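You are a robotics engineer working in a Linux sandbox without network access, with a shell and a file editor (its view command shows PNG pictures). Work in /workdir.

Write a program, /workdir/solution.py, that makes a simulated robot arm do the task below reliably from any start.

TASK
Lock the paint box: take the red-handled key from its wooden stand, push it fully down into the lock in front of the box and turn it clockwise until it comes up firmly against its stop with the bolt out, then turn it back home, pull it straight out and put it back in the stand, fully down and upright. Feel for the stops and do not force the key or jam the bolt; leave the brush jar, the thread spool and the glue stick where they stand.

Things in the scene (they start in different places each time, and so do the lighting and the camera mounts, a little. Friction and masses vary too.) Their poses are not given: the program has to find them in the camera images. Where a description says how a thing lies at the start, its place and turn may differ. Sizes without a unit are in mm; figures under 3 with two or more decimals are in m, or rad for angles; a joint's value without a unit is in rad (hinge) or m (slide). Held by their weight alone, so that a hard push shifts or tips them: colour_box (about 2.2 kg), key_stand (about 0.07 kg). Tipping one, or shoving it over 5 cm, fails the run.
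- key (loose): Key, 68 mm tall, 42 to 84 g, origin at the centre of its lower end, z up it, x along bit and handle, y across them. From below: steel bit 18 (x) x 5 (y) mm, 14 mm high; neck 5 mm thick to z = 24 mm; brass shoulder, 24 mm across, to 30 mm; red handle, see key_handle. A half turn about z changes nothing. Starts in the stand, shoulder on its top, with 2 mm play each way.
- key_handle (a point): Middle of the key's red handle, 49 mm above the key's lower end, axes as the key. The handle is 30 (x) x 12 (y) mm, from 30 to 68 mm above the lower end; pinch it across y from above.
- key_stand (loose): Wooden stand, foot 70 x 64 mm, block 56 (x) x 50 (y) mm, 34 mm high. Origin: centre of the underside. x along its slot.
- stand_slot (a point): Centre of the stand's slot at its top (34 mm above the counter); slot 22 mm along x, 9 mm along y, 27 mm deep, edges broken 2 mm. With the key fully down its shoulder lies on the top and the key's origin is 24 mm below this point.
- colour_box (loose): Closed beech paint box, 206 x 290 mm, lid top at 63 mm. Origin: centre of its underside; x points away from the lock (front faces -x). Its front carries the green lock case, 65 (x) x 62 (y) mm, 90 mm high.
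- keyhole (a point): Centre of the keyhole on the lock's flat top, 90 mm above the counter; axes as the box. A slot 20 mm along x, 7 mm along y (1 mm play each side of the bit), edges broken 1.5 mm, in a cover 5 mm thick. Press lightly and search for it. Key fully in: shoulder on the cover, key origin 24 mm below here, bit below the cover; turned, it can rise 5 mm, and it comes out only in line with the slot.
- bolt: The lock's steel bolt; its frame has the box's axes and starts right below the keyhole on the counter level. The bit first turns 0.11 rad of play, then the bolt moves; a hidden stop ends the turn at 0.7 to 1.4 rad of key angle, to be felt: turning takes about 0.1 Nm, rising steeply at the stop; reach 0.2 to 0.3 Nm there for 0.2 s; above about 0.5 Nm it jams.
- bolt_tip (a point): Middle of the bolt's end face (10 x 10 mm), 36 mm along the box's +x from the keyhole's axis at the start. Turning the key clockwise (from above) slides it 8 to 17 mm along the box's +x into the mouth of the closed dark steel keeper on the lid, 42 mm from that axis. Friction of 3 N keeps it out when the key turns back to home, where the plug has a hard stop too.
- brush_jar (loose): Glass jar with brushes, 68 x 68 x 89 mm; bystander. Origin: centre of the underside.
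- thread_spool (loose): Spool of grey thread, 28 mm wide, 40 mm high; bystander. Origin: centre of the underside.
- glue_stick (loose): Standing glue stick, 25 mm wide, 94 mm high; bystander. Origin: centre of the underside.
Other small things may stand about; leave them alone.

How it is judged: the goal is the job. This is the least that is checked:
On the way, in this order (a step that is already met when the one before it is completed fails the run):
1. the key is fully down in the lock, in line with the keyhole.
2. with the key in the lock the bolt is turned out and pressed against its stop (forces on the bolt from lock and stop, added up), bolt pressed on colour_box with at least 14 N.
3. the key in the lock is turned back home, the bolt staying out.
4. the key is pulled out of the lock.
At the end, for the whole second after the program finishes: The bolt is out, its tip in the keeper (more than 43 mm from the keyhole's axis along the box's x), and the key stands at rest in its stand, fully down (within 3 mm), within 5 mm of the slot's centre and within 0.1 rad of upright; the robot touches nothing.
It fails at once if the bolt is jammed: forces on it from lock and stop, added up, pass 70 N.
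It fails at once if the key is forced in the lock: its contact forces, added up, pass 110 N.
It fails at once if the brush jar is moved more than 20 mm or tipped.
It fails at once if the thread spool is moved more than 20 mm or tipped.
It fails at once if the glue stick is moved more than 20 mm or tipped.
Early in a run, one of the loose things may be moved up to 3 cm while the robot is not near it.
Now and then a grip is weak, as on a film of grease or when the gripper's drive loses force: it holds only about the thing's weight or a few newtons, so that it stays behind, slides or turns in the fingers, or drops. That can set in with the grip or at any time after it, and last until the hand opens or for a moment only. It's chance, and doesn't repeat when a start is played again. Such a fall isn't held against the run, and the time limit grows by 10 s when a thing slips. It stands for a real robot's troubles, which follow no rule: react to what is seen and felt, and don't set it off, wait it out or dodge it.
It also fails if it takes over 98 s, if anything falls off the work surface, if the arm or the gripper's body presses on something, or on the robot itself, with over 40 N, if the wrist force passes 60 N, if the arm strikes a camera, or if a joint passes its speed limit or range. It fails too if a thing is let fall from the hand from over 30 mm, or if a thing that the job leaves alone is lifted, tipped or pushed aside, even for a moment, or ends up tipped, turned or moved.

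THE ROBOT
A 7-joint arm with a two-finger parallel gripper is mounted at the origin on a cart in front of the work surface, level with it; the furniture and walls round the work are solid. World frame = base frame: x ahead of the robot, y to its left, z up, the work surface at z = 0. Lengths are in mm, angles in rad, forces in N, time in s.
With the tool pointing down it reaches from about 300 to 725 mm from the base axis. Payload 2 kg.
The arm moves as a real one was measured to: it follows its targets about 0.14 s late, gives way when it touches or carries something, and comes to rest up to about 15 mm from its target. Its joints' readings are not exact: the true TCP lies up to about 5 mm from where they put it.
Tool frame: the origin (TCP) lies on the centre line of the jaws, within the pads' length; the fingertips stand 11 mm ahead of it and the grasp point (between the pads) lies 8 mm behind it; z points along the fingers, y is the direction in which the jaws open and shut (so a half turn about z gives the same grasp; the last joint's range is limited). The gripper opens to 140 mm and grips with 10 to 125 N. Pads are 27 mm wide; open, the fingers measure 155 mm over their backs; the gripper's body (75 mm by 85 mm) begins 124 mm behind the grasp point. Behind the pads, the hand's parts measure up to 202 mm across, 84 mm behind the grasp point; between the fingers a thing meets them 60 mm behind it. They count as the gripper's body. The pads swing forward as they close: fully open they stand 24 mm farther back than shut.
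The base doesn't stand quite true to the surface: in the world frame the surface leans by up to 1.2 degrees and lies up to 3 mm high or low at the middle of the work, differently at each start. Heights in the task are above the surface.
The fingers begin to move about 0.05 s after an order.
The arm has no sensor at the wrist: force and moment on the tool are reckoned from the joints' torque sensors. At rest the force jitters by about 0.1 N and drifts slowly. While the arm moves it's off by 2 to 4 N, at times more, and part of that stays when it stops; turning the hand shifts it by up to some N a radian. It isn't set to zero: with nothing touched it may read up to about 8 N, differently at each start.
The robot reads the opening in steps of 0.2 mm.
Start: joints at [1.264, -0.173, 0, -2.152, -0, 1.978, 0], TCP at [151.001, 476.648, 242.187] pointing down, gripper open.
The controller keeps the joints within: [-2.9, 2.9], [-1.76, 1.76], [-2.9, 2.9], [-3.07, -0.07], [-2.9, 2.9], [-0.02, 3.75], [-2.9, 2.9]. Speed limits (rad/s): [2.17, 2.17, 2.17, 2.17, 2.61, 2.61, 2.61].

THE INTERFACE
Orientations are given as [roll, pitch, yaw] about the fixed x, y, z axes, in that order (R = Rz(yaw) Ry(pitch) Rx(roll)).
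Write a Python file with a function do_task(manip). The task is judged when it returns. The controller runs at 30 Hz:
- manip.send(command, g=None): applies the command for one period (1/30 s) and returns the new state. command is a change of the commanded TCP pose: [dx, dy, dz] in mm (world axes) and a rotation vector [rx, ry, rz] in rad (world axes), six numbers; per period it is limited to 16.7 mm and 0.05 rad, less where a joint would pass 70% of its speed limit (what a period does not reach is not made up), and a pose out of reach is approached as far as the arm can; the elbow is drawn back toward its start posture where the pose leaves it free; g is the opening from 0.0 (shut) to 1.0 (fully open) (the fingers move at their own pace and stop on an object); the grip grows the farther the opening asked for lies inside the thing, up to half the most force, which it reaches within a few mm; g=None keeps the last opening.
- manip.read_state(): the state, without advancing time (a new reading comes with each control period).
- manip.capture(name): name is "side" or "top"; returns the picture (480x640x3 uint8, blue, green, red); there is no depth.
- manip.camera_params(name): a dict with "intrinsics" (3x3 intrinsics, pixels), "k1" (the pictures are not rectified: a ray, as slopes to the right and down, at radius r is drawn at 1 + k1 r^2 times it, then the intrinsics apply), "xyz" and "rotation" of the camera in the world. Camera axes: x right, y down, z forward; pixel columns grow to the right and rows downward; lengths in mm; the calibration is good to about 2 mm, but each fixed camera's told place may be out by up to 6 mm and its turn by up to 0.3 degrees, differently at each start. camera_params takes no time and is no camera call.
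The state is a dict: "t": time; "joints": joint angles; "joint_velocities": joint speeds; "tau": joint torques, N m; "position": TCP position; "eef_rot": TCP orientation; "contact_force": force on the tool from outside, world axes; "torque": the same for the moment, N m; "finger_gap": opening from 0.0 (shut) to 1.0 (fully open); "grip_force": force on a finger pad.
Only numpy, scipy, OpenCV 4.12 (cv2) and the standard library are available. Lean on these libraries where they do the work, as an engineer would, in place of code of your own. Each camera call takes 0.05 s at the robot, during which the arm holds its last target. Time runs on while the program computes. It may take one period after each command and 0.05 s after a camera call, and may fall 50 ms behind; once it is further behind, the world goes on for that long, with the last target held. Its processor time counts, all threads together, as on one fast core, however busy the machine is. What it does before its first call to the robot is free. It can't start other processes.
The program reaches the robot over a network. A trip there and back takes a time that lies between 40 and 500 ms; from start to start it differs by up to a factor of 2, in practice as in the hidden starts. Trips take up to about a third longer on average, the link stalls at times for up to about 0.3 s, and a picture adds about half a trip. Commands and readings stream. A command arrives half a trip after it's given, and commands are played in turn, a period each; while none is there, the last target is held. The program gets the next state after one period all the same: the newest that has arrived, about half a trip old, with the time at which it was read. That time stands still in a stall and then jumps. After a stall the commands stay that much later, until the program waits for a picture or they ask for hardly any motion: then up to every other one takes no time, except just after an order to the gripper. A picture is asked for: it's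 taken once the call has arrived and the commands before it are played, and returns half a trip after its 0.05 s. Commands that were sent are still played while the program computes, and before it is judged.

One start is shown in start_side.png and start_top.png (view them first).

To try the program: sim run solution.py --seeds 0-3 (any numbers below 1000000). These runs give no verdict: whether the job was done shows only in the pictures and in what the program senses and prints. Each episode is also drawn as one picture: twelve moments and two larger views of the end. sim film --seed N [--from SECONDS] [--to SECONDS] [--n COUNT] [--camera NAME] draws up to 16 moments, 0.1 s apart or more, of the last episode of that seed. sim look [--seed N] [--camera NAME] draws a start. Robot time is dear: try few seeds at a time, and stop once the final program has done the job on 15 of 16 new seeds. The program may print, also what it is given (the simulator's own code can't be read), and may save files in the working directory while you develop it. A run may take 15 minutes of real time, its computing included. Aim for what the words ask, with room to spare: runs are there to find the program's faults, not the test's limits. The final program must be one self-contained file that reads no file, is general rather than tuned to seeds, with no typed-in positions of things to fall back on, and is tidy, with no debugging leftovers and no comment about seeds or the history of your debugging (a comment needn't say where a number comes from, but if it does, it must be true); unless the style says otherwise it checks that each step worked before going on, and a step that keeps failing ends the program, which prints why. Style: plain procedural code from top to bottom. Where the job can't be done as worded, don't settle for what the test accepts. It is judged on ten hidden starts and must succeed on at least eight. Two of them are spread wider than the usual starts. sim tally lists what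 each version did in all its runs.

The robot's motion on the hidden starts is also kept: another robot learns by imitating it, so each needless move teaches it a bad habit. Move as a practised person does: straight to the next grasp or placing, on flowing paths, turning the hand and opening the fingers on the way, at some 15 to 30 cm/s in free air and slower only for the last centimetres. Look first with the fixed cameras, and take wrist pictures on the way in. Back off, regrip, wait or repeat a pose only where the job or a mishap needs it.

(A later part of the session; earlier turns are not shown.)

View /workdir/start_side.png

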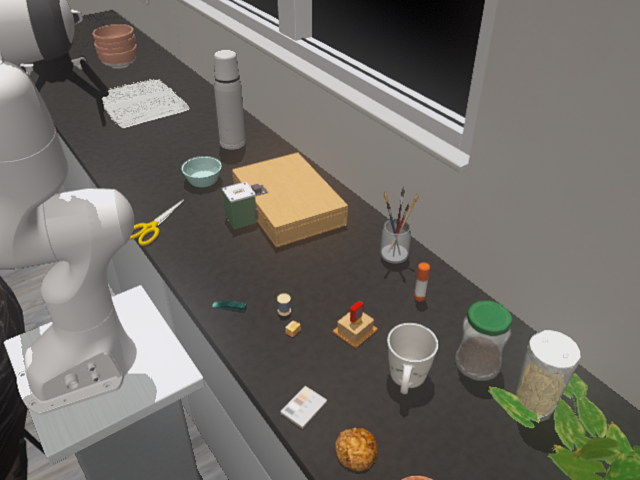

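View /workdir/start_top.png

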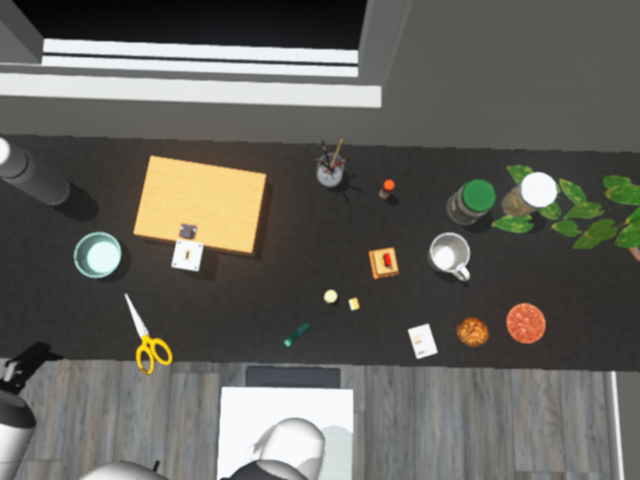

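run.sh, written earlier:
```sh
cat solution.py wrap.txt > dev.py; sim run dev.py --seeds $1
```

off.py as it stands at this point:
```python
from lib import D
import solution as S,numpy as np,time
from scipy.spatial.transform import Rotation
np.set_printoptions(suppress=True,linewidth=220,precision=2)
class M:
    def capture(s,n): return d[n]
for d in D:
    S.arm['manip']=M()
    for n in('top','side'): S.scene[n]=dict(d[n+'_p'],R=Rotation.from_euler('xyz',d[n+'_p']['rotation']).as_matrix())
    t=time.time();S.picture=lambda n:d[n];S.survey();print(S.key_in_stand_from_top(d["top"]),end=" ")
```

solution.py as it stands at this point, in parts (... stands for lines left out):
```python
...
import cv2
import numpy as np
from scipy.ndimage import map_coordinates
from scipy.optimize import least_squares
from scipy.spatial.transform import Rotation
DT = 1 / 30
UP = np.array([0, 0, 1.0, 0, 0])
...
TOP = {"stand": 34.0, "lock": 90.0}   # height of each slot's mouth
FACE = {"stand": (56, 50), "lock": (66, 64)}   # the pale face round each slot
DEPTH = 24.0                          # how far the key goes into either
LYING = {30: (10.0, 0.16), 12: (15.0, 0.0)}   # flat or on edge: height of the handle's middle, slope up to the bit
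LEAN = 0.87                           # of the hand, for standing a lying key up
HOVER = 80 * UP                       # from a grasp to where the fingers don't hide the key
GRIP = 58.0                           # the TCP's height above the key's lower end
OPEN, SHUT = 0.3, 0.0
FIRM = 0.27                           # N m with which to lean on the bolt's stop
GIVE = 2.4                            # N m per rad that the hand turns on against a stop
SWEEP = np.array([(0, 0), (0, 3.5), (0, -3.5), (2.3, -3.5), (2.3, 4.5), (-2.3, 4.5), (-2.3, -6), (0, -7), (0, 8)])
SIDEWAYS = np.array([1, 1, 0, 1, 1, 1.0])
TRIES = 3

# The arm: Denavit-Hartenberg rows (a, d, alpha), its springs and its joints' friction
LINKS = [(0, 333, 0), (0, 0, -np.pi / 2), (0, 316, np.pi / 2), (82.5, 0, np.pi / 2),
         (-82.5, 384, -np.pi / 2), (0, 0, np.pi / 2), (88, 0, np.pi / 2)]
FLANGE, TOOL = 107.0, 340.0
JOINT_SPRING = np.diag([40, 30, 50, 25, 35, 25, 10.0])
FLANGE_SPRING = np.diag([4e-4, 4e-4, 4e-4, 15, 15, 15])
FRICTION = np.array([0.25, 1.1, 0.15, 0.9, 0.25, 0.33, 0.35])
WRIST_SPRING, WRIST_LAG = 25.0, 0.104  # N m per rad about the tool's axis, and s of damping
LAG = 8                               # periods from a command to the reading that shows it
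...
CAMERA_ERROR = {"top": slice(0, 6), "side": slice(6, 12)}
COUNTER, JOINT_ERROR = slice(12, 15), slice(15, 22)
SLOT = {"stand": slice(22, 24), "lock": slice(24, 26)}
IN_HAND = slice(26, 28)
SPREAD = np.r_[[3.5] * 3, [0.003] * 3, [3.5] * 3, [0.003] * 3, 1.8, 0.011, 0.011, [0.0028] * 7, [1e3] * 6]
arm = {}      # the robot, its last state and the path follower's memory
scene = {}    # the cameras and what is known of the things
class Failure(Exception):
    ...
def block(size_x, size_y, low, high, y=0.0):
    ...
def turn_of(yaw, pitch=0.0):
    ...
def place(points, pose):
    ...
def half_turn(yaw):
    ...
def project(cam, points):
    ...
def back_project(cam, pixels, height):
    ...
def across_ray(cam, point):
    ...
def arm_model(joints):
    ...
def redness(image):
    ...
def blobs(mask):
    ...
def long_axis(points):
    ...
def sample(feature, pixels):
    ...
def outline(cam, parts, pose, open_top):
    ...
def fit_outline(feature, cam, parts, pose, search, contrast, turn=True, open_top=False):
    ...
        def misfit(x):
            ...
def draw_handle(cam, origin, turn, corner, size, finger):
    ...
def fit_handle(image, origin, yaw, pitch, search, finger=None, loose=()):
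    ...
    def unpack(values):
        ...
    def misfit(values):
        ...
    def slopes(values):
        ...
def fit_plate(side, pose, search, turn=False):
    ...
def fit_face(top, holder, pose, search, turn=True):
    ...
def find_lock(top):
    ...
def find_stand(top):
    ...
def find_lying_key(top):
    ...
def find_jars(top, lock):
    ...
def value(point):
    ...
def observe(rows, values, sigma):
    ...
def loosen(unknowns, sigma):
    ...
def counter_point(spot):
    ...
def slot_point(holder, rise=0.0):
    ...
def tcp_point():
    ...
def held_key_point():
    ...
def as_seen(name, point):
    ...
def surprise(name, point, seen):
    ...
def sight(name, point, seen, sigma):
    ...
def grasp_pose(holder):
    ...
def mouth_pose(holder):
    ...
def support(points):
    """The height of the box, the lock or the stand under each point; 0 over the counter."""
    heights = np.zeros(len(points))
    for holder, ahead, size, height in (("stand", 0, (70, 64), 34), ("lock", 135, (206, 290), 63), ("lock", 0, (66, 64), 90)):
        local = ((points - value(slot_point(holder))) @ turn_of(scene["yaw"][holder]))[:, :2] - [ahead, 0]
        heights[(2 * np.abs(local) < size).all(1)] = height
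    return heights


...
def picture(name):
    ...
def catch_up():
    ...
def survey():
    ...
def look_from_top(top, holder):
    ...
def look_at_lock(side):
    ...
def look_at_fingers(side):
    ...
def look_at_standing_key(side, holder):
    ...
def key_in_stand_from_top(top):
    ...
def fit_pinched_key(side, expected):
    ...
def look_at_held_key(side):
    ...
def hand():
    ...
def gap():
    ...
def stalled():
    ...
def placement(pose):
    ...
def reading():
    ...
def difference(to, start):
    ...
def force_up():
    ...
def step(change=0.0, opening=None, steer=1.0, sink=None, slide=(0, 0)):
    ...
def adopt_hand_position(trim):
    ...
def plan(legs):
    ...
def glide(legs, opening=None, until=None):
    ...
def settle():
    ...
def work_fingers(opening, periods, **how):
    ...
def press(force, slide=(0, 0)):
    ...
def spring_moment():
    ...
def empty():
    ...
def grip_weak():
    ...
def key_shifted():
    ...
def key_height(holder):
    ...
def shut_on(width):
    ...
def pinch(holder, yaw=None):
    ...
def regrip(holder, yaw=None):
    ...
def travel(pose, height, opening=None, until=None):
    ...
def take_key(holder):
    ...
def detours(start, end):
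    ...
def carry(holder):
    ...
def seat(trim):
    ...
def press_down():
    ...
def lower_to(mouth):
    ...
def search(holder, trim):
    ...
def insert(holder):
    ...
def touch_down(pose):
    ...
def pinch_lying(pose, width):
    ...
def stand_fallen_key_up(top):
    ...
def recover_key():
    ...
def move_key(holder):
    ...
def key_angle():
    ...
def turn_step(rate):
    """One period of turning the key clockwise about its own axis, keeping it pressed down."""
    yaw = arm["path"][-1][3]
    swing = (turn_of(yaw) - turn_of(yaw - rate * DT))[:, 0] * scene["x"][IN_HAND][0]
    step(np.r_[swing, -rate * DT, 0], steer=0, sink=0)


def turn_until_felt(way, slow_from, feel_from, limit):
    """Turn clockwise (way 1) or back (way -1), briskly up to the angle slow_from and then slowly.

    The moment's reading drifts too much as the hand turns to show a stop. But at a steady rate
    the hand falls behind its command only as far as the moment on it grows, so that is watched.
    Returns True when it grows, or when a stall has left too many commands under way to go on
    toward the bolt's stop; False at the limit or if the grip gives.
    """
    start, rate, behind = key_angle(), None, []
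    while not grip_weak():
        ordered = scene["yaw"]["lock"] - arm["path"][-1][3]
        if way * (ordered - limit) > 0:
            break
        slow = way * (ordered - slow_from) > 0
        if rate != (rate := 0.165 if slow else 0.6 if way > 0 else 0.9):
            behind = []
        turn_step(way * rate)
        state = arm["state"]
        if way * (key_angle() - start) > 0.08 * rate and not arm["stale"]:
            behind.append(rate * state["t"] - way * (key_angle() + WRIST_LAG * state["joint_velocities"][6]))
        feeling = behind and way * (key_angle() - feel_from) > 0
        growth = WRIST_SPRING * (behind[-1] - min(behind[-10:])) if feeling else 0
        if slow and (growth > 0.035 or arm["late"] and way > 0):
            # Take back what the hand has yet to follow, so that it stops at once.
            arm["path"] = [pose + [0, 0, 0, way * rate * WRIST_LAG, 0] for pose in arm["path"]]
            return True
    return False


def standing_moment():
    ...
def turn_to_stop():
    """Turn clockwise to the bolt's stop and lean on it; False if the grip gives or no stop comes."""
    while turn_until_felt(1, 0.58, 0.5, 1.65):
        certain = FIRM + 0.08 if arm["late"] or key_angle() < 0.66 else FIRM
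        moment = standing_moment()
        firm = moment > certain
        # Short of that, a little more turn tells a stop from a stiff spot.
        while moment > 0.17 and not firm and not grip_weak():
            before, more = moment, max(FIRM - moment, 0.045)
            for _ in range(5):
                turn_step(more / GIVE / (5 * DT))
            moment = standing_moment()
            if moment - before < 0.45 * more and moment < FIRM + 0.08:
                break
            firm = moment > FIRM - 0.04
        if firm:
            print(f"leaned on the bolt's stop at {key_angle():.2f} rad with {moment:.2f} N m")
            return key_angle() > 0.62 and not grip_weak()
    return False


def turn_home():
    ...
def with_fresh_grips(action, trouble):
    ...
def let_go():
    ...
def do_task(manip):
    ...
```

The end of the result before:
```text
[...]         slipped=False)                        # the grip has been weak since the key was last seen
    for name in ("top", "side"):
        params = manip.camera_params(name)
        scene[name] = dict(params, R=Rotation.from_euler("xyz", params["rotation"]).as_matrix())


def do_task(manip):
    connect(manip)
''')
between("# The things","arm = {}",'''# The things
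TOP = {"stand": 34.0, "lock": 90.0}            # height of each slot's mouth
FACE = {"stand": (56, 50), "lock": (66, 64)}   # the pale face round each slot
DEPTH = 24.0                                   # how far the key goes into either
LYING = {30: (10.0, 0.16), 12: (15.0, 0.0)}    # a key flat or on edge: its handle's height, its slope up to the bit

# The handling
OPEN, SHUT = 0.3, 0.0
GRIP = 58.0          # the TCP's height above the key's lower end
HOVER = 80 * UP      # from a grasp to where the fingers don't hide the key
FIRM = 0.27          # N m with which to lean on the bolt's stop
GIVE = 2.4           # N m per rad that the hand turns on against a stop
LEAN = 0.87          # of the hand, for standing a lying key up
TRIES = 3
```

```bash
cd /workdir && sed -n '80,140p' ed.py; cat edlib.py; cp solution.py v6.py; python ed.py; diff v6.py solution.py | wc -l; sim tally | tail -30
```

```text
TRIES = 3
# The search for a slot, in the slot's axes
SWEEP = np.array([(0, 0), (0, 3.5), (0, -3.5), (2.3, -3.5), (2.3, 4.5), (-2.3, 4.5), (-2.3, -6), (0, -7), (0, 8)])

# The arm: Denavit-Hartenberg rows (a, d, alpha), its springs and the joint friction to make up for
LINKS = [(0, 333, 0), (0, 0, -np.pi / 2), (0, 316, np.pi / 2), (82.5, 0, np.pi / 2),
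         (-82.5, 384, -np.pi / 2), (0, 0, np.pi / 2), (88, 0, np.pi / 2)]
FLANGE, TOOL = 107.0, 340.0
JOINT_SPRING = np.diag([40, 30, 50, 25, 35, 25, 10.0])
FLANGE_SPRING = np.diag([4e-4, 4e-4, 4e-4, 15, 15, 15])
FRICTION = np.array([0.25, 1.1, 0.15, 0.9, 0.25, 0.33, 0.35])
WRIST_SPRING, WRIST_LAG = 25.0, 0.104          # about the tool's axis: N m per rad, and s
LAG = 8                                        # periods from a command to the reading that shows it

# The unknowns of the Kalman filter that ties the cameras, the counter and the arm together
CAMERA_ERROR = {"top": slice(0, 6), "side": slice(6, 12)}   # place and turn
COUNTER = slice(12, 15)                                     # height and slopes
JOINT_ERROR = slice(15, 22)
SLOT = {"stand": slice(22, 24), "lock": slice(24, 26)}      # x and y
IN_HAND = slice(26, 28)                                     # the key's lower end, along the pads and up the hand
SPREAD = np.r_[[3.5] * 3, [0.003] * 3, [3.5] * 3, [0.003] * 3, 1.8, 0.011, 0.011, [0.0028] * 7, [1e3] * 6]

''')
rep("UP = np.array([0, 0, 1.0, 0, 0])\n","UP = np.array([0, 0, 1.0, 0, 0])               # as a change of hand pose\nSIDEWAYS = np.array([1, 1, 0, 1, 1, 1.0])      # of a shift and rotation vector, all but the height\n")
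rep("jaws shut. The pose of a thing is [x, y, z, yaw].\n","""jaws shut. The pose of a thing is [x, y, z, yaw]. A holder is "stand" or "lock".

Both cameras find the stand and the lock. The side camera then also sees the fingers and the held
key, which takes out most of the cameras' and the arm's errors; what is left is found by touch.
""")
save()
open('work.py','w').write(s)
open('solution.py','w').write(''.join(l for l in s.splitlines(True) if not l.rstrip().endswith('#D')))
s=open('solution.py').read()
def rep(a,b):
    global s
    assert s.count(a)==1,a
    s=s.replace(a,b)
def between(a,b,new):
    global s
    i=s.index(a);j=s.index(b,i);s=s[:i]+new+s[j:]
def save(): open('solution.py','w').write(s)
0
versions 1-2: 15 runs
version 3, dev.py: 1 runs, on seeds 0; peak wrist force 10 N, highest fall 0 mm, largest shift of a thing to be left alone 0 mm
version 4, dev.py: 4 runs, on seeds 0-3; peak wrist force 14 N, highest fall 0 mm, largest shift of a thing to be left alone 0 mm
version 5, dev.py: 6 runs, on seeds 4-9; peak wrist force 13 N, highest fall 0 mm, largest shift of a thing to be left alone 0 mm
version 6, dev.py: 8 runs, on seeds 10-17; peak wrist force 13 N, highest fall 0 mm, largest shift of a thing to be left alone 0 mm
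version 7, dev.py: 4 runs, on seeds 10-13; peak wrist force 13 N, highest fall 103 mm, largest shift of a thing to be left alone 0 mm
version 8, dev.py: 4 runs, on seeds 10-13; peak wrist force 60 N, highest fall 106 mm, largest shift of a thing to be left alone 0 mm
version 9, dev.py: 4 runs, on seeds 10-13; peak wrist force 26 N, highest fall 91 mm, largest shift of a thing to be left alone 31 mm
version 10, dev.py: 4 runs, on seeds 10-13; peak wrist force 17 N, highest fall 101 mm, largest shift of a thing to be left alone 1 mm
version 11, dev.py: 4 runs, on seeds 10-13; peak wrist force 22 N, highest fall 17 mm, largest shift of a thing to be left alone 0 mm
version 12, dev.py: 3 runs, on seeds 20-22; peak wrist force 59 N, highest fall 0 mm, largest shift of a thing to be left alone 0 mm
version 13, dev.py: 2 runs, on seeds 21-22; peak wrist force 8 N, highest fall 0 mm, largest shift of a thing to be left alone 0 mm
version 14, solution.py as it stands: 8 runs, on seeds 100-107; peak wrist force 14 N, highest fall 0 mm, largest shift of a thing to be left alone 0 mm
```

```bash
cd /workdir && head -n -2 ed.py > e2.py && cat >> e2.py <<'EOF'
rep('''    for holder, ahead, size, height in (("stand", 0, (70, 64), 34), ("lock", 135, (206, 290), 63), ("lock", 0, (66, 64), 90)):
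''','''    tops = ("stand", 0, (70, 64), 34), ("lock", 135, (206, 290), 63), ("lock", 0, (66, 64), 90)
    for holder, ahead, size, height in tops:
''')
rep("FIRM = 0.27 ","FIRM = 0.26 ")
rep("firm = moment > FIRM - 0.04","firm = moment > FIRM - 0.03")
save()
EOF
python e2.py && diff v6.py solution.py | wc -l; awk 'length>120{print FILENAME": "FNR}' solution.py; python -m pyflakes solution.py 2>&1 | head; python -c "import solution"; sed -n '1,62p' solution.py; tail -45 solution.py; grep -n "def turn_until_felt" -A32 solution.py
```

```text
159
"""Lock the paint box with the red-handled key and put the key back in its stand.

Lengths are in mm. A hand pose is [x, y, z, yaw, pitch], pitch being about the line in which the
jaws shut. The pose of a thing is [x, y, z, yaw]. A holder is "stand" or "lock".

Both cameras find the stand and the lock. The side camera then also sees the fingers and the held
key, which takes out most of the cameras' and the arm's errors; what is left is found by touch.
"""
import cv2
import numpy as np
from scipy.ndimage import map_coordinates
from scipy.optimize import least_squares
from scipy.spatial.transform import Rotation

DT = 1 / 30
UP = np.array([0, 0, 1.0, 0, 0])               # as a change of hand pose
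SIDEWAYS = np.array([1, 1, 0, 1, 1, 1.0])      # of a shift and rotation vector, all but the height

# The things
TOP = {"stand": 34.0, "lock": 90.0}            # height of each slot's mouth
FACE = {"stand": (56, 50), "lock": (66, 64)}   # the pale face round each slot
DEPTH = 24.0                                   # how far the key goes into either
LYING = {30: (10.0, 0.16), 12: (15.0, 0.0)}    # a key flat or on edge: its handle's height, its slope up to the bit

# The handling
OPEN, SHUT = 0.3, 0.0
GRIP = 58.0          # the TCP's height above the key's lower end
HOVER = 80 * UP      # from a grasp to where the fingers don't hide the key
FIRM = 0.26          # N m with which to lean on the bolt's stop
GIVE = 2.4           # N m per rad that the hand turns on against a stop
LEAN = 0.87          # of the hand, for standing a lying key up
TRIES = 3
# The search for a slot, in the slot's axes
SWEEP = np.array([(0, 0), (0, 3.5), (0, -3.5), (2.3, -3.5), (2.3, 4.5), (-2.3, 4.5), (-2.3, -6), (0, -7), (0, 8)])

# The arm: Denavit-Hartenberg rows (a, d, alpha), its springs and the joint friction to make up for
LINKS = [(0, 333, 0), (0, 0, -np.pi / 2), (0, 316, np.pi / 2), (82.5, 0, np.pi / 2),
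         (-82.5, 384, -np.pi / 2), (0, 0, np.pi / 2), (88, 0, np.pi / 2)]
FLANGE, TOOL = 107.0, 340.0
JOINT_SPRING = np.diag([40, 30, 50, 25, 35, 25, 10.0])
FLANGE_SPRING = np.diag([4e-4, 4e-4, 4e-4, 15, 15, 15])
FRICTION = np.array([0.25, 1.1, 0.15, 0.9, 0.25, 0.33, 0.35])
WRIST_SPRING, WRIST_LAG = 25.0, 0.104          # about the tool's axis: N m per rad, and s
LAG = 8                                        # periods from a command to the reading that shows it

# The unknowns of the Kalman filter that ties the cameras, the counter and the arm together
CAMERA_ERROR = {"top": slice(0, 6), "side": slice(6, 12)}   # place and turn
COUNTER = slice(12, 15)                                     # height and slopes
JOINT_ERROR = slice(15, 22)
SLOT = {"stand": slice(22, 24), "lock": slice(24, 26)}      # x and y
IN_HAND = slice(26, 28)                                     # the key's lower end, along the pads and up the hand
SPREAD = np.r_[[3.5] * 3, [0.003] * 3, [3.5] * 3, [0.003] * 3, 1.8, 0.011, 0.011, [0.0028] * 7, [1e3] * 6]

arm = {}      # the robot, its last state and the path follower's memory
scene = {}    # the cameras and what is known of the things


class Failure(Exception):
    """A step that keeps failing."""


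# ---------------------------------------------------------------- geometry

def let_go():
    """Leave the key in the stand and draw the hand up."""
    work_fingers(OPEN, 9, steer=0)
    glide([(arm["path"][-1] + HOVER, 170)])


def connect(manip):
    """Start the path follower where the arm stands and read the cameras' calibration."""
    state = manip.read_state()
    pose = np.r_[state["position"], state["eef_rot"][2], 0]
    arm.update(
        manip=manip, state=state,
        rest=pose,                            # where the arm is out of the cameras' way
        path=[pose] * (LAG + 1),              # the latest wanted poses
        sent=placement(pose),                 # the commanded placement
        rub=np.zeros(7),                      # which way each joint's friction is being overcome
        trim=np.array([0, 0, 3.0, 0, 0, 0]),  # integral feedback, starting at the arm's sag
        push=np.zeros(3), load=np.zeros(6),   # the force on what is touched, and the command's offset for it
        tare=0.0, slack=0.0,                  # the force reading and the spring's moment with no load
        stale=0, late=False,                  # periods without a new reading; a stall since the last picture
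        slipped=False)                        # the grip has been weak since the key was last seen
    for name in ("top", "side"):
        params = manip.camera_params(name)
        scene[name] = dict(params, R=Rotation.from_euler("xyz", params["rotation"]).as_matrix())


def do_task(manip):
    connect(manip)
    try:
        survey()
        glide([(grasp_pose("stand") + HOVER, 290)], OPEN)
        take_key("stand")
        move_key("lock")
        look_from_top(picture("top"), "stand")
        arm["slack"] = spring_moment()
        with_fresh_grips(turn_to_stop, "the bolt's stop was not felt")
        with_fresh_grips(turn_home, "the key will not turn back")
        if move_key("stand"):
            let_go()
        if not look_at_standing_key(picture("side"), "stand") and recover_key() != "stand":
            raise Failure("the key is not in its stand")
        print("the box is locked and the key is back in its stand")
    except Failure as failure:
        print("stopped:", failure)
996:def turn_until_felt(way, slow_from, feel_from, limit):
997-    """Turn clockwise (way 1) or back (way -1): briskly up to the angle slow_from, then slowly, and
998-    from the angle feel_from on feeling for a stop.
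999-
1000-    The moment's reading drifts too much as the hand turns to show a stop. But at a steady rate
1001-    the hand falls behind its command only as far as the moment on it grows, so that is watched.
1002-    Returns True when it grows, or when a stall has left too many commands under way to go on
1003-    toward the bolt's stop; False at the limit or if the grip gives.
1004-    """
1005-    start, slow, behind = key_angle(), False, []
1006-    while not grip_weak():
1007-        ordered = scene["yaw"]["lock"] - arm["path"][-1][3]
1008-        if way * (ordered - limit) > 0:
1009-            break
1010-        if not slow and way * (ordered - slow_from) > 0:
1011-            slow, behind = True, []
1012-        rate = 0.165 if slow else 0.6 if way > 0 else 0.9
1013-        turn_step(way * rate)
1014-        state = arm["state"]
1015-        if way * (key_angle() - start) > 0.08 * rate and not arm["stale"]:
1016-            behind.append(rate * state["t"] - way * (key_angle() + WRIST_LAG * state["joint_velocities"][6]))
1017-        feeling = behind and way * (key_angle() - feel_from) > 0
1018-        growth = WRIST_SPRING * (behind[-1] - min(behind[-10:])) if feeling else 0
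1019-        if slow and (growth > 0.035 or arm["late"] and way > 0):
1020-            # Take back what the hand has yet to follow, so that it stops at once.
1021-            arm["path"] = [pose + [0, 0, 0, way * rate * WRIST_LAG, 0] for pose in arm["path"]]
1022-            return True
1023-    return False
1024-
1025-
1026-def standing_moment():
1027-    """Hold the key still and return the moment on it."""
1028-    angles = []
```

```bash
cd /workdir && sim run solution.py --seeds 108-115 2>&1 | tail -120
```

```text
seed 108: ran (38.57 s, 0.21 s of it while the program computed)
  peaks (forces smoothed over 0.04 s; joint_speed as a share of its limit): {'wrist_N': 8.96, 'joint_speed': 0.34}
  printed:
    the key has left the fingers
    searching for the lock's slot
    the key is down in the lock, 23.7 mm deep
    leaned on the bolt's stop at 1.07 rad with 0.30 N m
    the key is down in the stand, 24.7 mm deep
    the box is locked and the key is back in its stand
seed 109: ran (41.88 s, 0.17 s of it while the program computed)
  peaks (forces smoothed over 0.04 s; joint_speed as a share of its limit): {'wrist_N': 7.01, 'joint_speed': 0.34}
  printed:
    the key has left the fingers
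    the key is down in the lock, 23.0 mm deep
    leaned on the bolt's stop at 1.37 rad with 0.30 N m
    the key is down in the stand, 24.2 mm deep
    the box is locked and the key is back in its stand
seed 110: ran (32.57 s, 0.23 s of it while the program computed)
  peaks (forces smoothed over 0.04 s; joint_speed as a share of its limit): {'wrist_N': 10.66, 'joint_speed': 0.36}
  printed:
    the key is down in the lock, 23.5 mm deep
    leaned on the bolt's stop at 1.06 rad with 0.24 N m
    the key is down in the stand, 24.8 mm deep
    the box is locked and the key is back in its stand
seed 111: ran (37.82 s, 0.11 s of it while the program computed)
  peaks (forces smoothed over 0.04 s; joint_speed as a share of its limit): {'wrist_N': 13.37, 'joint_speed': 0.34}
  printed:
    searching for the lock's slot
    the key is down in the lock, 23.8 mm deep
    leaned on the bolt's stop at 1.39 rad with 0.28 N m
    the key is down in the stand, 24.2 mm deep
    the box is locked and the key is back in its stand
seed 112: ran (36.03 s, 0.24 s of it while the program computed)
  peaks (forces smoothed over 0.04 s; joint_speed as a share of its limit): {'wrist_N': 10.95, 'joint_speed': 0.35}
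  printed:
    the key has left the fingers
    the key is down in the lock, 23.3 mm deep
    leaned on the bolt's stop at 0.96 rad with 0.29 N m
    the key is down in the stand, 24.7 mm deep
    the box is locked and the key is back in its stand
seed 113: ran (29.17 s, 0.12 s of it while the program computed)
  peaks (forces smoothed over 0.04 s; joint_speed as a share of its limit): {'wrist_N': 12.18, 'joint_speed': 0.34}
  printed:
    the key is down in the lock, 21.2 mm deep
    leaned on the bolt's stop at 0.96 rad with 0.27 N m
    the key is down in the stand, 24.7 mm deep
    the box is locked and the key is back in its stand
seed 114: ran (39.13 s, 0.09 s of it while the program computed)
  peaks (forces smoothed over 0.04 s; joint_speed as a share of its limit): {'wrist_N': 9.75, 'joint_speed': 0.35}
  printed:
    the key has left the fingers
    the key has left the fingers
    the key is down in the lock, 24.7 mm deep
    leaned on the bolt's stop at 0.97 rad with 0.27 N m
    the key is down in the stand, 24.7 mm deep
    the box is locked and the key is back in its stand
seed 115: ran (34.35 s, 0.16 s of it while the program computed)
  peaks (forces smoothed over 0.04 s; joint_speed as a share of its limit): {'wrist_N': 5.88, 'joint_speed': 0.35}
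  printed:
    the key is down in the lock, 23.7 mm deep
    leaned on the bolt's stop at 1.37 rad with 0.30 N m
    the key is down in the stand, 24.5 mm deep
    the box is locked and the key is back in its stand
seed 108 drawn, picture: /workdir/pics/film_75_108.png
seed 109 drawn, picture: /workdir/pics/film_75_109.png
seed 110 drawn, picture: /workdir/pics/film_75_110.png
seed 111 drawn, picture: /workdir/pics/film_75_111.png
seed 112 drawn, picture: /workdir/pics/film_75_112.png
seed 113 drawn, picture: /workdir/pics/film_75_113.png
seed 114 drawn, picture: /workdir/pics/film_75_114.png
seed 115 drawn, picture: /workdir/pics/film_75_115.png
8 run
```

```bash
cd /workdir && sim film --seed 114 --from 3.5 --to 14 --n 16 --camera side; sim tally | tail -2
```

View /workdir/pics/film_75_114.png

```text
picture: /workdir/pics/part_1_114.png
version 14, solution.py: 8 runs, on seeds 100-107; peak wrist force 14 N, highest fall 0 mm, largest shift of a thing to be left alone 0 mm
version 15, solution.py as it stands: 8 runs, on seeds 108-115; peak wrist force 13 N, highest fall 0 mm, largest shift of a thing to be left alone 0 mm
```

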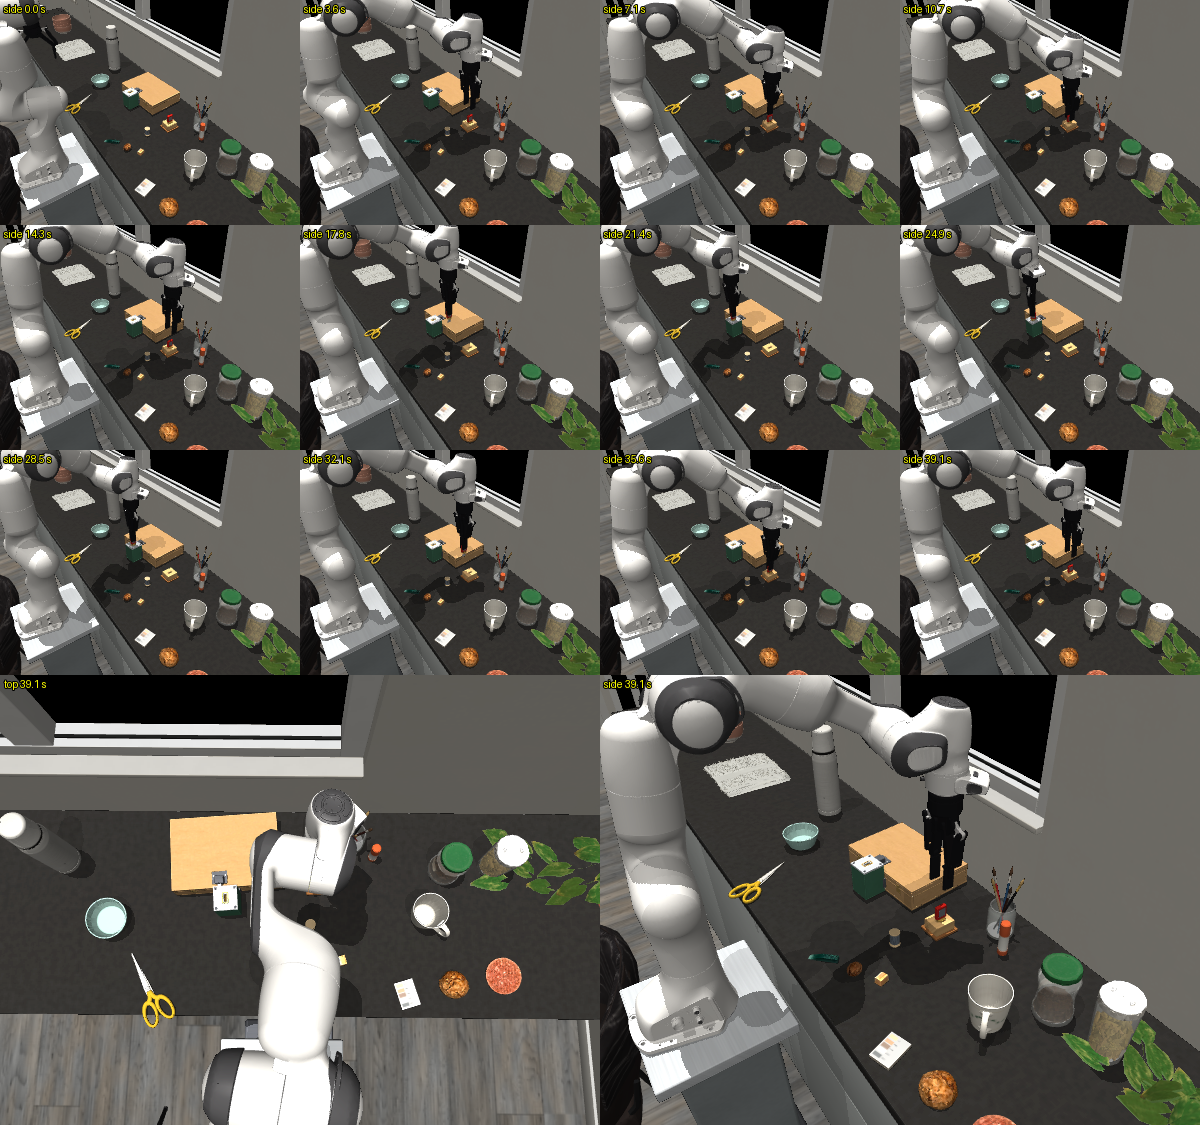

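View /workdir/pics/part_1_114.png

```bash
cd /workdir && cat run.sh wrap.txt; sim film --help 2>&1 | head -20
```

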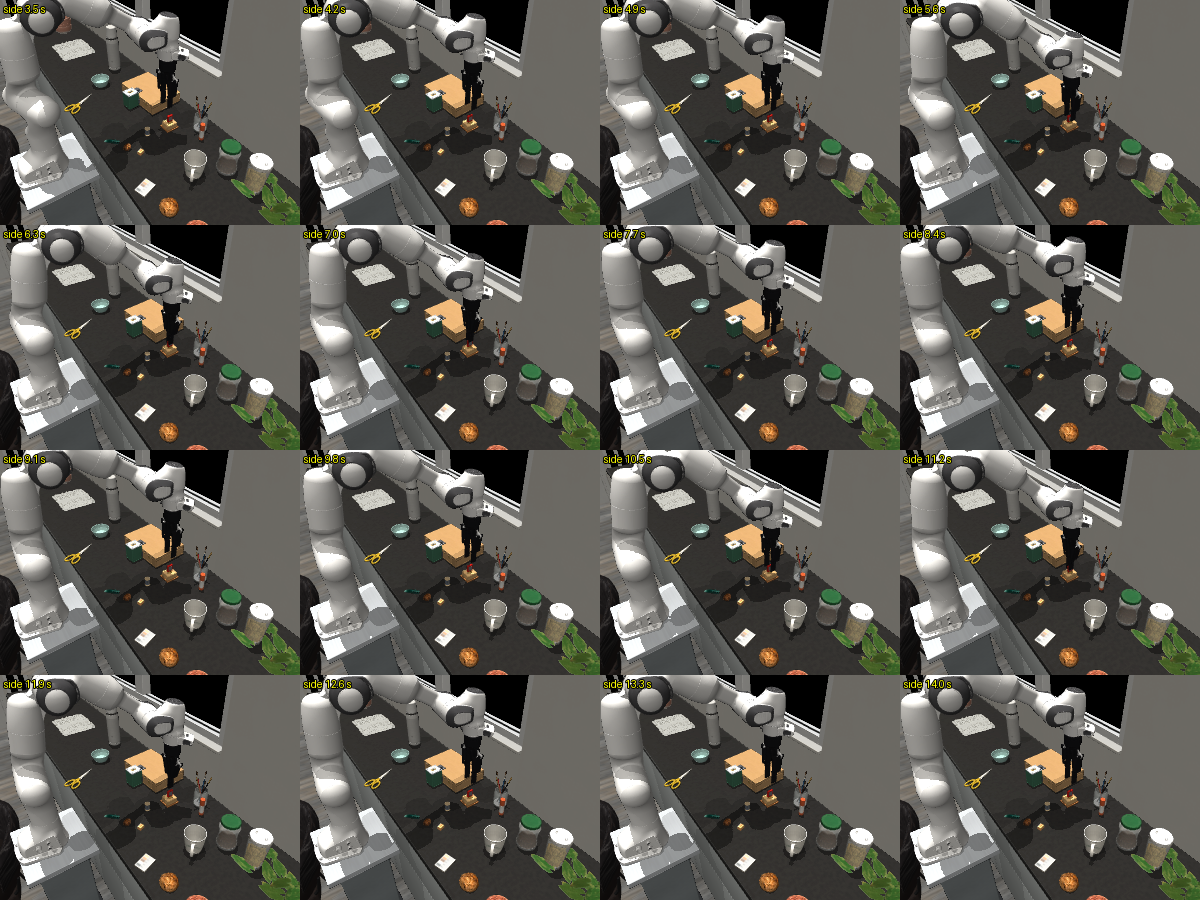

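```text
cat solution.py wrap.txt > dev.py; sim run dev.py --seeds $1

_inner = do_task
class _M:
    def __init__(s,m): s.m=m;s.log=[];s.pics=[]
    def send(s,c,g=None):
        st=s.m.send(c,g);s.log.append((arm["path"][-1].copy(),np.array(c),g,st));return st
    def read_state(s): return s.m.read_state()
    def capture(s,n):
        im=s.m.capture(n);s.pics.append((n,im,s.m.read_state()));return im
    def camera_params(s,n): return s.m.camera_params(n)
def do_task(manip):
    import pickle
    m=_M(manip)
    try: _inner(m)
    finally:
        tag="%d"%abs(manip.camera_params("side")["xyz"][0]*1000)
        print("LOG",tag)
        pickle.dump((m.log,m.pics,{n:manip.camera_params(n) for n in("top","side")}),open("/workdir/data/r%s.pkl"%tag,"wb"))
usage: sim film [-h] [--seed SEED] [--from START] [--to STOP] [--n N]
                [--camera CAMERA]

options:
  -h, --help       show this help message and exit
  --seed SEED
  --from START
  --to STOP
  --n N
  --camera CAMERA
```

```bash
cd /workdir && cat solution.py wrap.txt > dev.py; sim run dev.py --seeds 114,112 2>&1 | grep -v drawn || true
```

```text
seed 114: ran (29.63 s, 0.14 s of it while the program computed)
  peaks (forces smoothed over 0.04 s; joint_speed as a share of its limit): {'wrist_N': 10.62, 'joint_speed': 0.35}
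  printed:
    searching for the lock's slot
    the key is down in the lock, 24.3 mm deep
    leaned on the bolt's stop at 0.97 rad with 0.26 N m
    the key is down in the stand, 24.5 mm deep
    the box is locked and the key is back in its stand
    LOG 69904
seed 112: ran (31.65 s, 0.24 s of it while the program computed)
  peaks (forces smoothed over 0.04 s; joint_speed as a share of its limit): {'wrist_N': 7.19, 'joint_speed': 0.35}
  printed:
    the key is down in the lock, 23.1 mm deep
    leaned on the bolt's stop at 0.97 rad with 0.32 N m
    the key is down in the stand, 24.9 mm deep
    the box is locked and the key is back in its stand
    LOG 72217
2 run
```

```bash
cd /workdir && sim run solution.py --seeds 116-123 2>&1 | tail -100; sim tally | tail -3
```

```text
seed 116: ran (30.39 s, 0.14 s of it while the program computed)
  peaks (forces smoothed over 0.04 s; joint_speed as a share of its limit): {'wrist_N': 9.11, 'joint_speed': 0.34}
  printed:
    searching for the lock's slot
    the key is down in the lock, 23.4 mm deep
    leaned on the bolt's stop at 0.90 rad with 0.28 N m
    the key is down in the stand, 24.3 mm deep
    the box is locked and the key is back in its stand
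seed 117: ran (34.15 s, 0.09 s of it while the program computed)
  peaks (forces smoothed over 0.04 s; joint_speed as a share of its limit): {'wrist_N': 10.85, 'joint_speed': 0.35}
  printed:
    searching for the lock's slot
    the key is down in the lock, 23.5 mm deep
    leaned on the bolt's stop at 0.89 rad with 0.26 N m
    the key is down in the stand, 25.0 mm deep
    the box is locked and the key is back in its stand
seed 118: ran (33.57 s, 0.12 s of it while the program computed)
  peaks (forces smoothed over 0.04 s; joint_speed as a share of its limit): {'wrist_N': 11.88, 'joint_speed': 0.35}
  printed:
    the key is down in the lock, 23.1 mm deep
    leaned on the bolt's stop at 1.20 rad with 0.32 N m
    the key is down in the stand, 24.6 mm deep
    the box is locked and the key is back in its stand
seed 119: ran (38.64 s, 0.22 s of it while the program computed)
  peaks (forces smoothed over 0.04 s; joint_speed as a share of its limit): {'wrist_N': 9.55, 'joint_speed': 0.38}
  printed:
    searching for the lock's slot
    the key is down in the lock, 22.3 mm deep
    leaned on the bolt's stop at 1.44 rad with 0.24 N m
    the key is down in the stand, 25.0 mm deep
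    the box is locked and the key is back in its stand
seed 120: ran (40.96 s, 0.09 s of it while the program computed)
  peaks (forces smoothed over 0.04 s; joint_speed as a share of its limit): {'wrist_N': 12.82, 'joint_speed': 0.34}
  printed:
    the key has left the fingers
    searching for the lock's slot
    the key is down in the lock, 23.4 mm deep
    leaned on the bolt's stop at 1.38 rad with 0.29 N m
    the key is down in the stand, 25.6 mm deep
    the box is locked and the key is back in its stand
seed 121: ran (32.32 s, 0.09 s of it while the program computed)
  peaks (forces smoothed over 0.04 s; joint_speed as a share of its limit): {'wrist_N': 7.95, 'joint_speed': 0.34}
  printed:
    searching for the lock's slot
    the key is down in the lock, 23.8 mm deep
    leaned on the bolt's stop at 1.13 rad with 0.27 N m
    the key is down in the stand, 24.3 mm deep
    the box is locked and the key is back in its stand
seed 122: ran (30.61 s, 0.1 s of it while the program computed)
  peaks (forces smoothed over 0.04 s; joint_speed as a share of its limit): {'wrist_N': 9.85, 'joint_speed': 0.35}
  printed:
    the key is down in the lock, 23.8 mm deep
    leaned on the bolt's stop at 1.01 rad with 0.29 N m
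    the key is down in the stand, 24.7 mm deep
    the box is locked and the key is back in its stand
seed 123: ran (31.79 s, 0.1 s of it while the program computed)
  peaks (forces smoothed over 0.04 s; joint_speed as a share of its limit): {'wrist_N': 14.55, 'joint_speed': 0.34}
  printed:
    searching for the lock's slot
    the key is down in the lock, 23.6 mm deep
    leaned on the bolt's stop at 0.95 rad with 0.28 N m
    the key is down in the stand, 24.8 mm deep
    the box is locked and the key is back in its stand
seed 116 drawn, picture: /workdir/pics/film_85_116.png
seed 117 drawn, picture: /workdir/pics/film_85_117.png
seed 118 drawn, picture: /workdir/pics/film_85_118.png
seed 119 drawn, picture: /workdir/pics/film_85_119.png
seed 120 drawn, picture: /workdir/pics/film_85_120.png
seed 121 drawn, picture: /workdir/pics/film_85_121.png
seed 122 drawn, picture: /workdir/pics/film_85_122.png
seed 123 drawn, picture: /workdir/pics/film_85_123.png
8 run
version 14, solution.py: 8 runs, on seeds 100-107; peak wrist force 14 N, highest fall 0 mm, largest shift of a thing to be left alone 0 mm
version 15, solution.py as it stands: 16 runs, on seeds 108-123; peak wrist force 15 N, highest fall 0 mm, largest shift of a thing to be left alone 0 mm
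version 16, dev.py: 2 runs, on seeds 112,114; peak wrist force 11 N, highest fall 0 mm, largest shift of a thing to be left alone 0 mm
```

```bash
cd /workdir && python -c "
import cv2,glob,numpy as np
fs=sorted(glob.glob('pics/film_75_1*.png')+glob.glob('pics/film_85_1*.png'),key=lambda f:f[-7:])
t=[cv2.resize(cv2.imread(f)[790:1000,790:1070],(392,294),interpolation=cv2.INTER_CUBIC) for f in fs]
for f,i in zip(fs,t): cv2.putText(i,f[-7:-4],(5,20),0,0.7,(0,255,255),2)
print(len(t));cv2.imwrite('p.png',np.vstack([np.hstack(t[i:i+4]) for i in range(0,16,4)]))"; grep -n -i "seed\|#D\|open(" solution.py
```

View /workdir/p.png

```text
16
```

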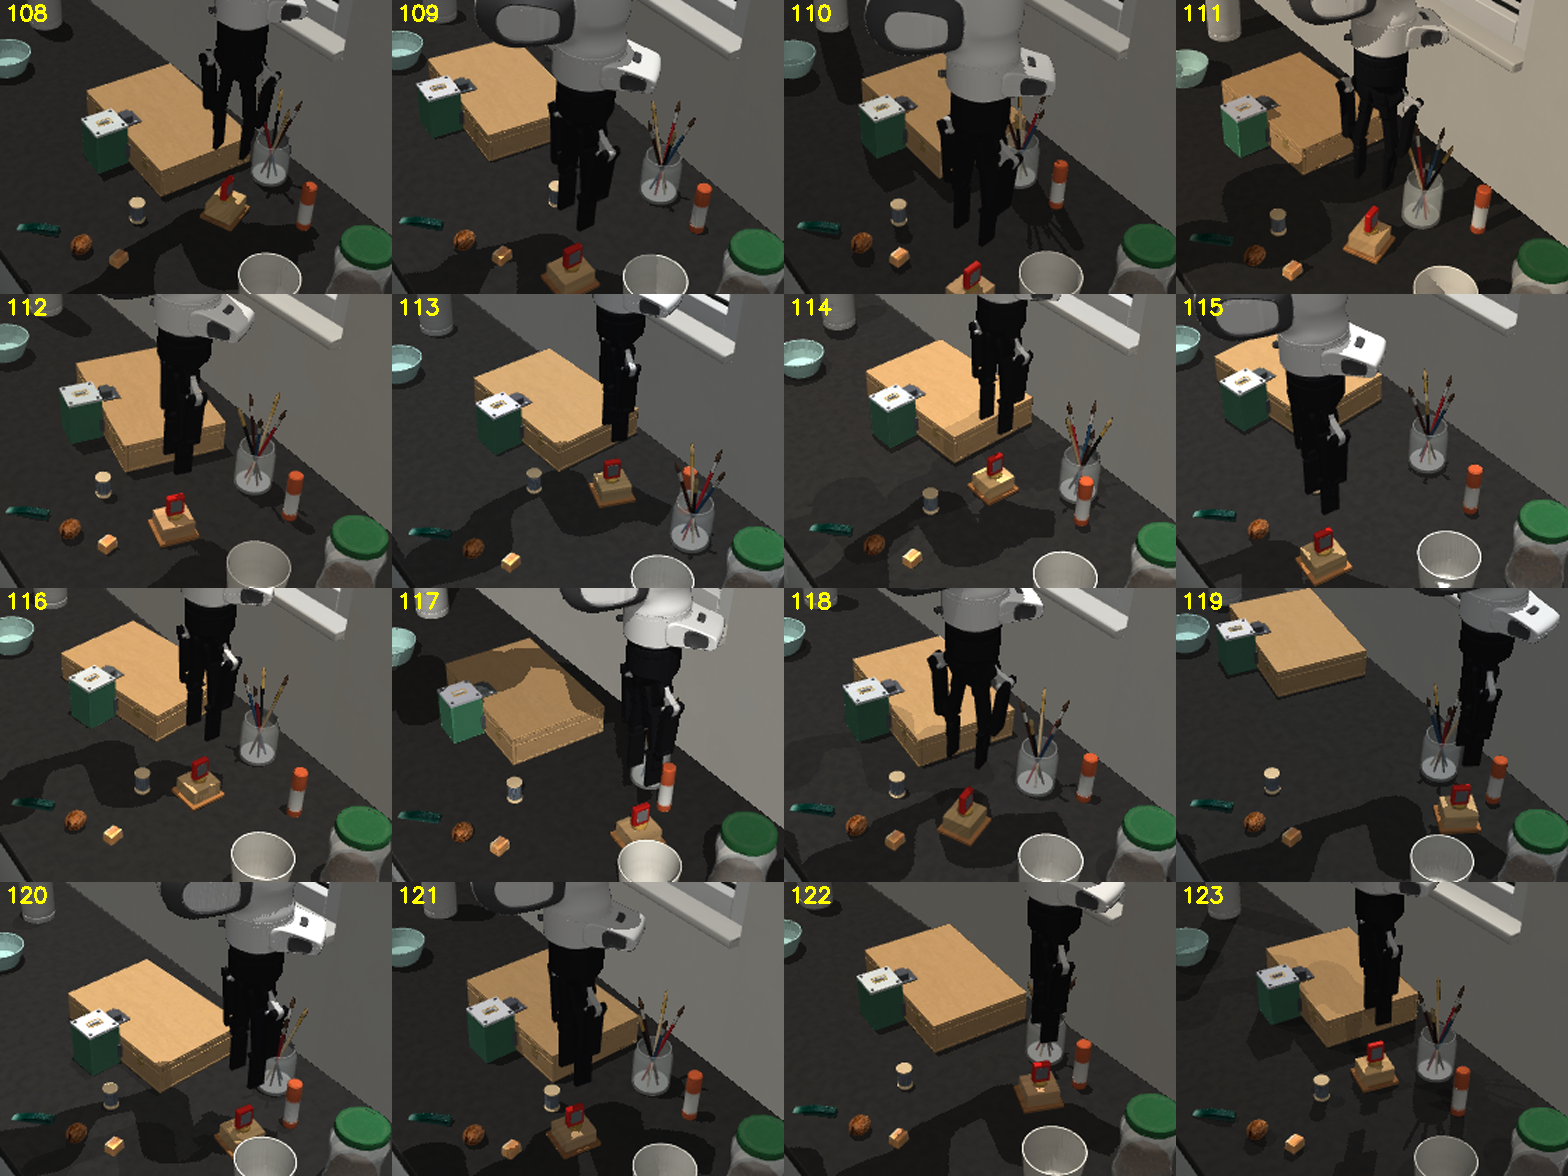

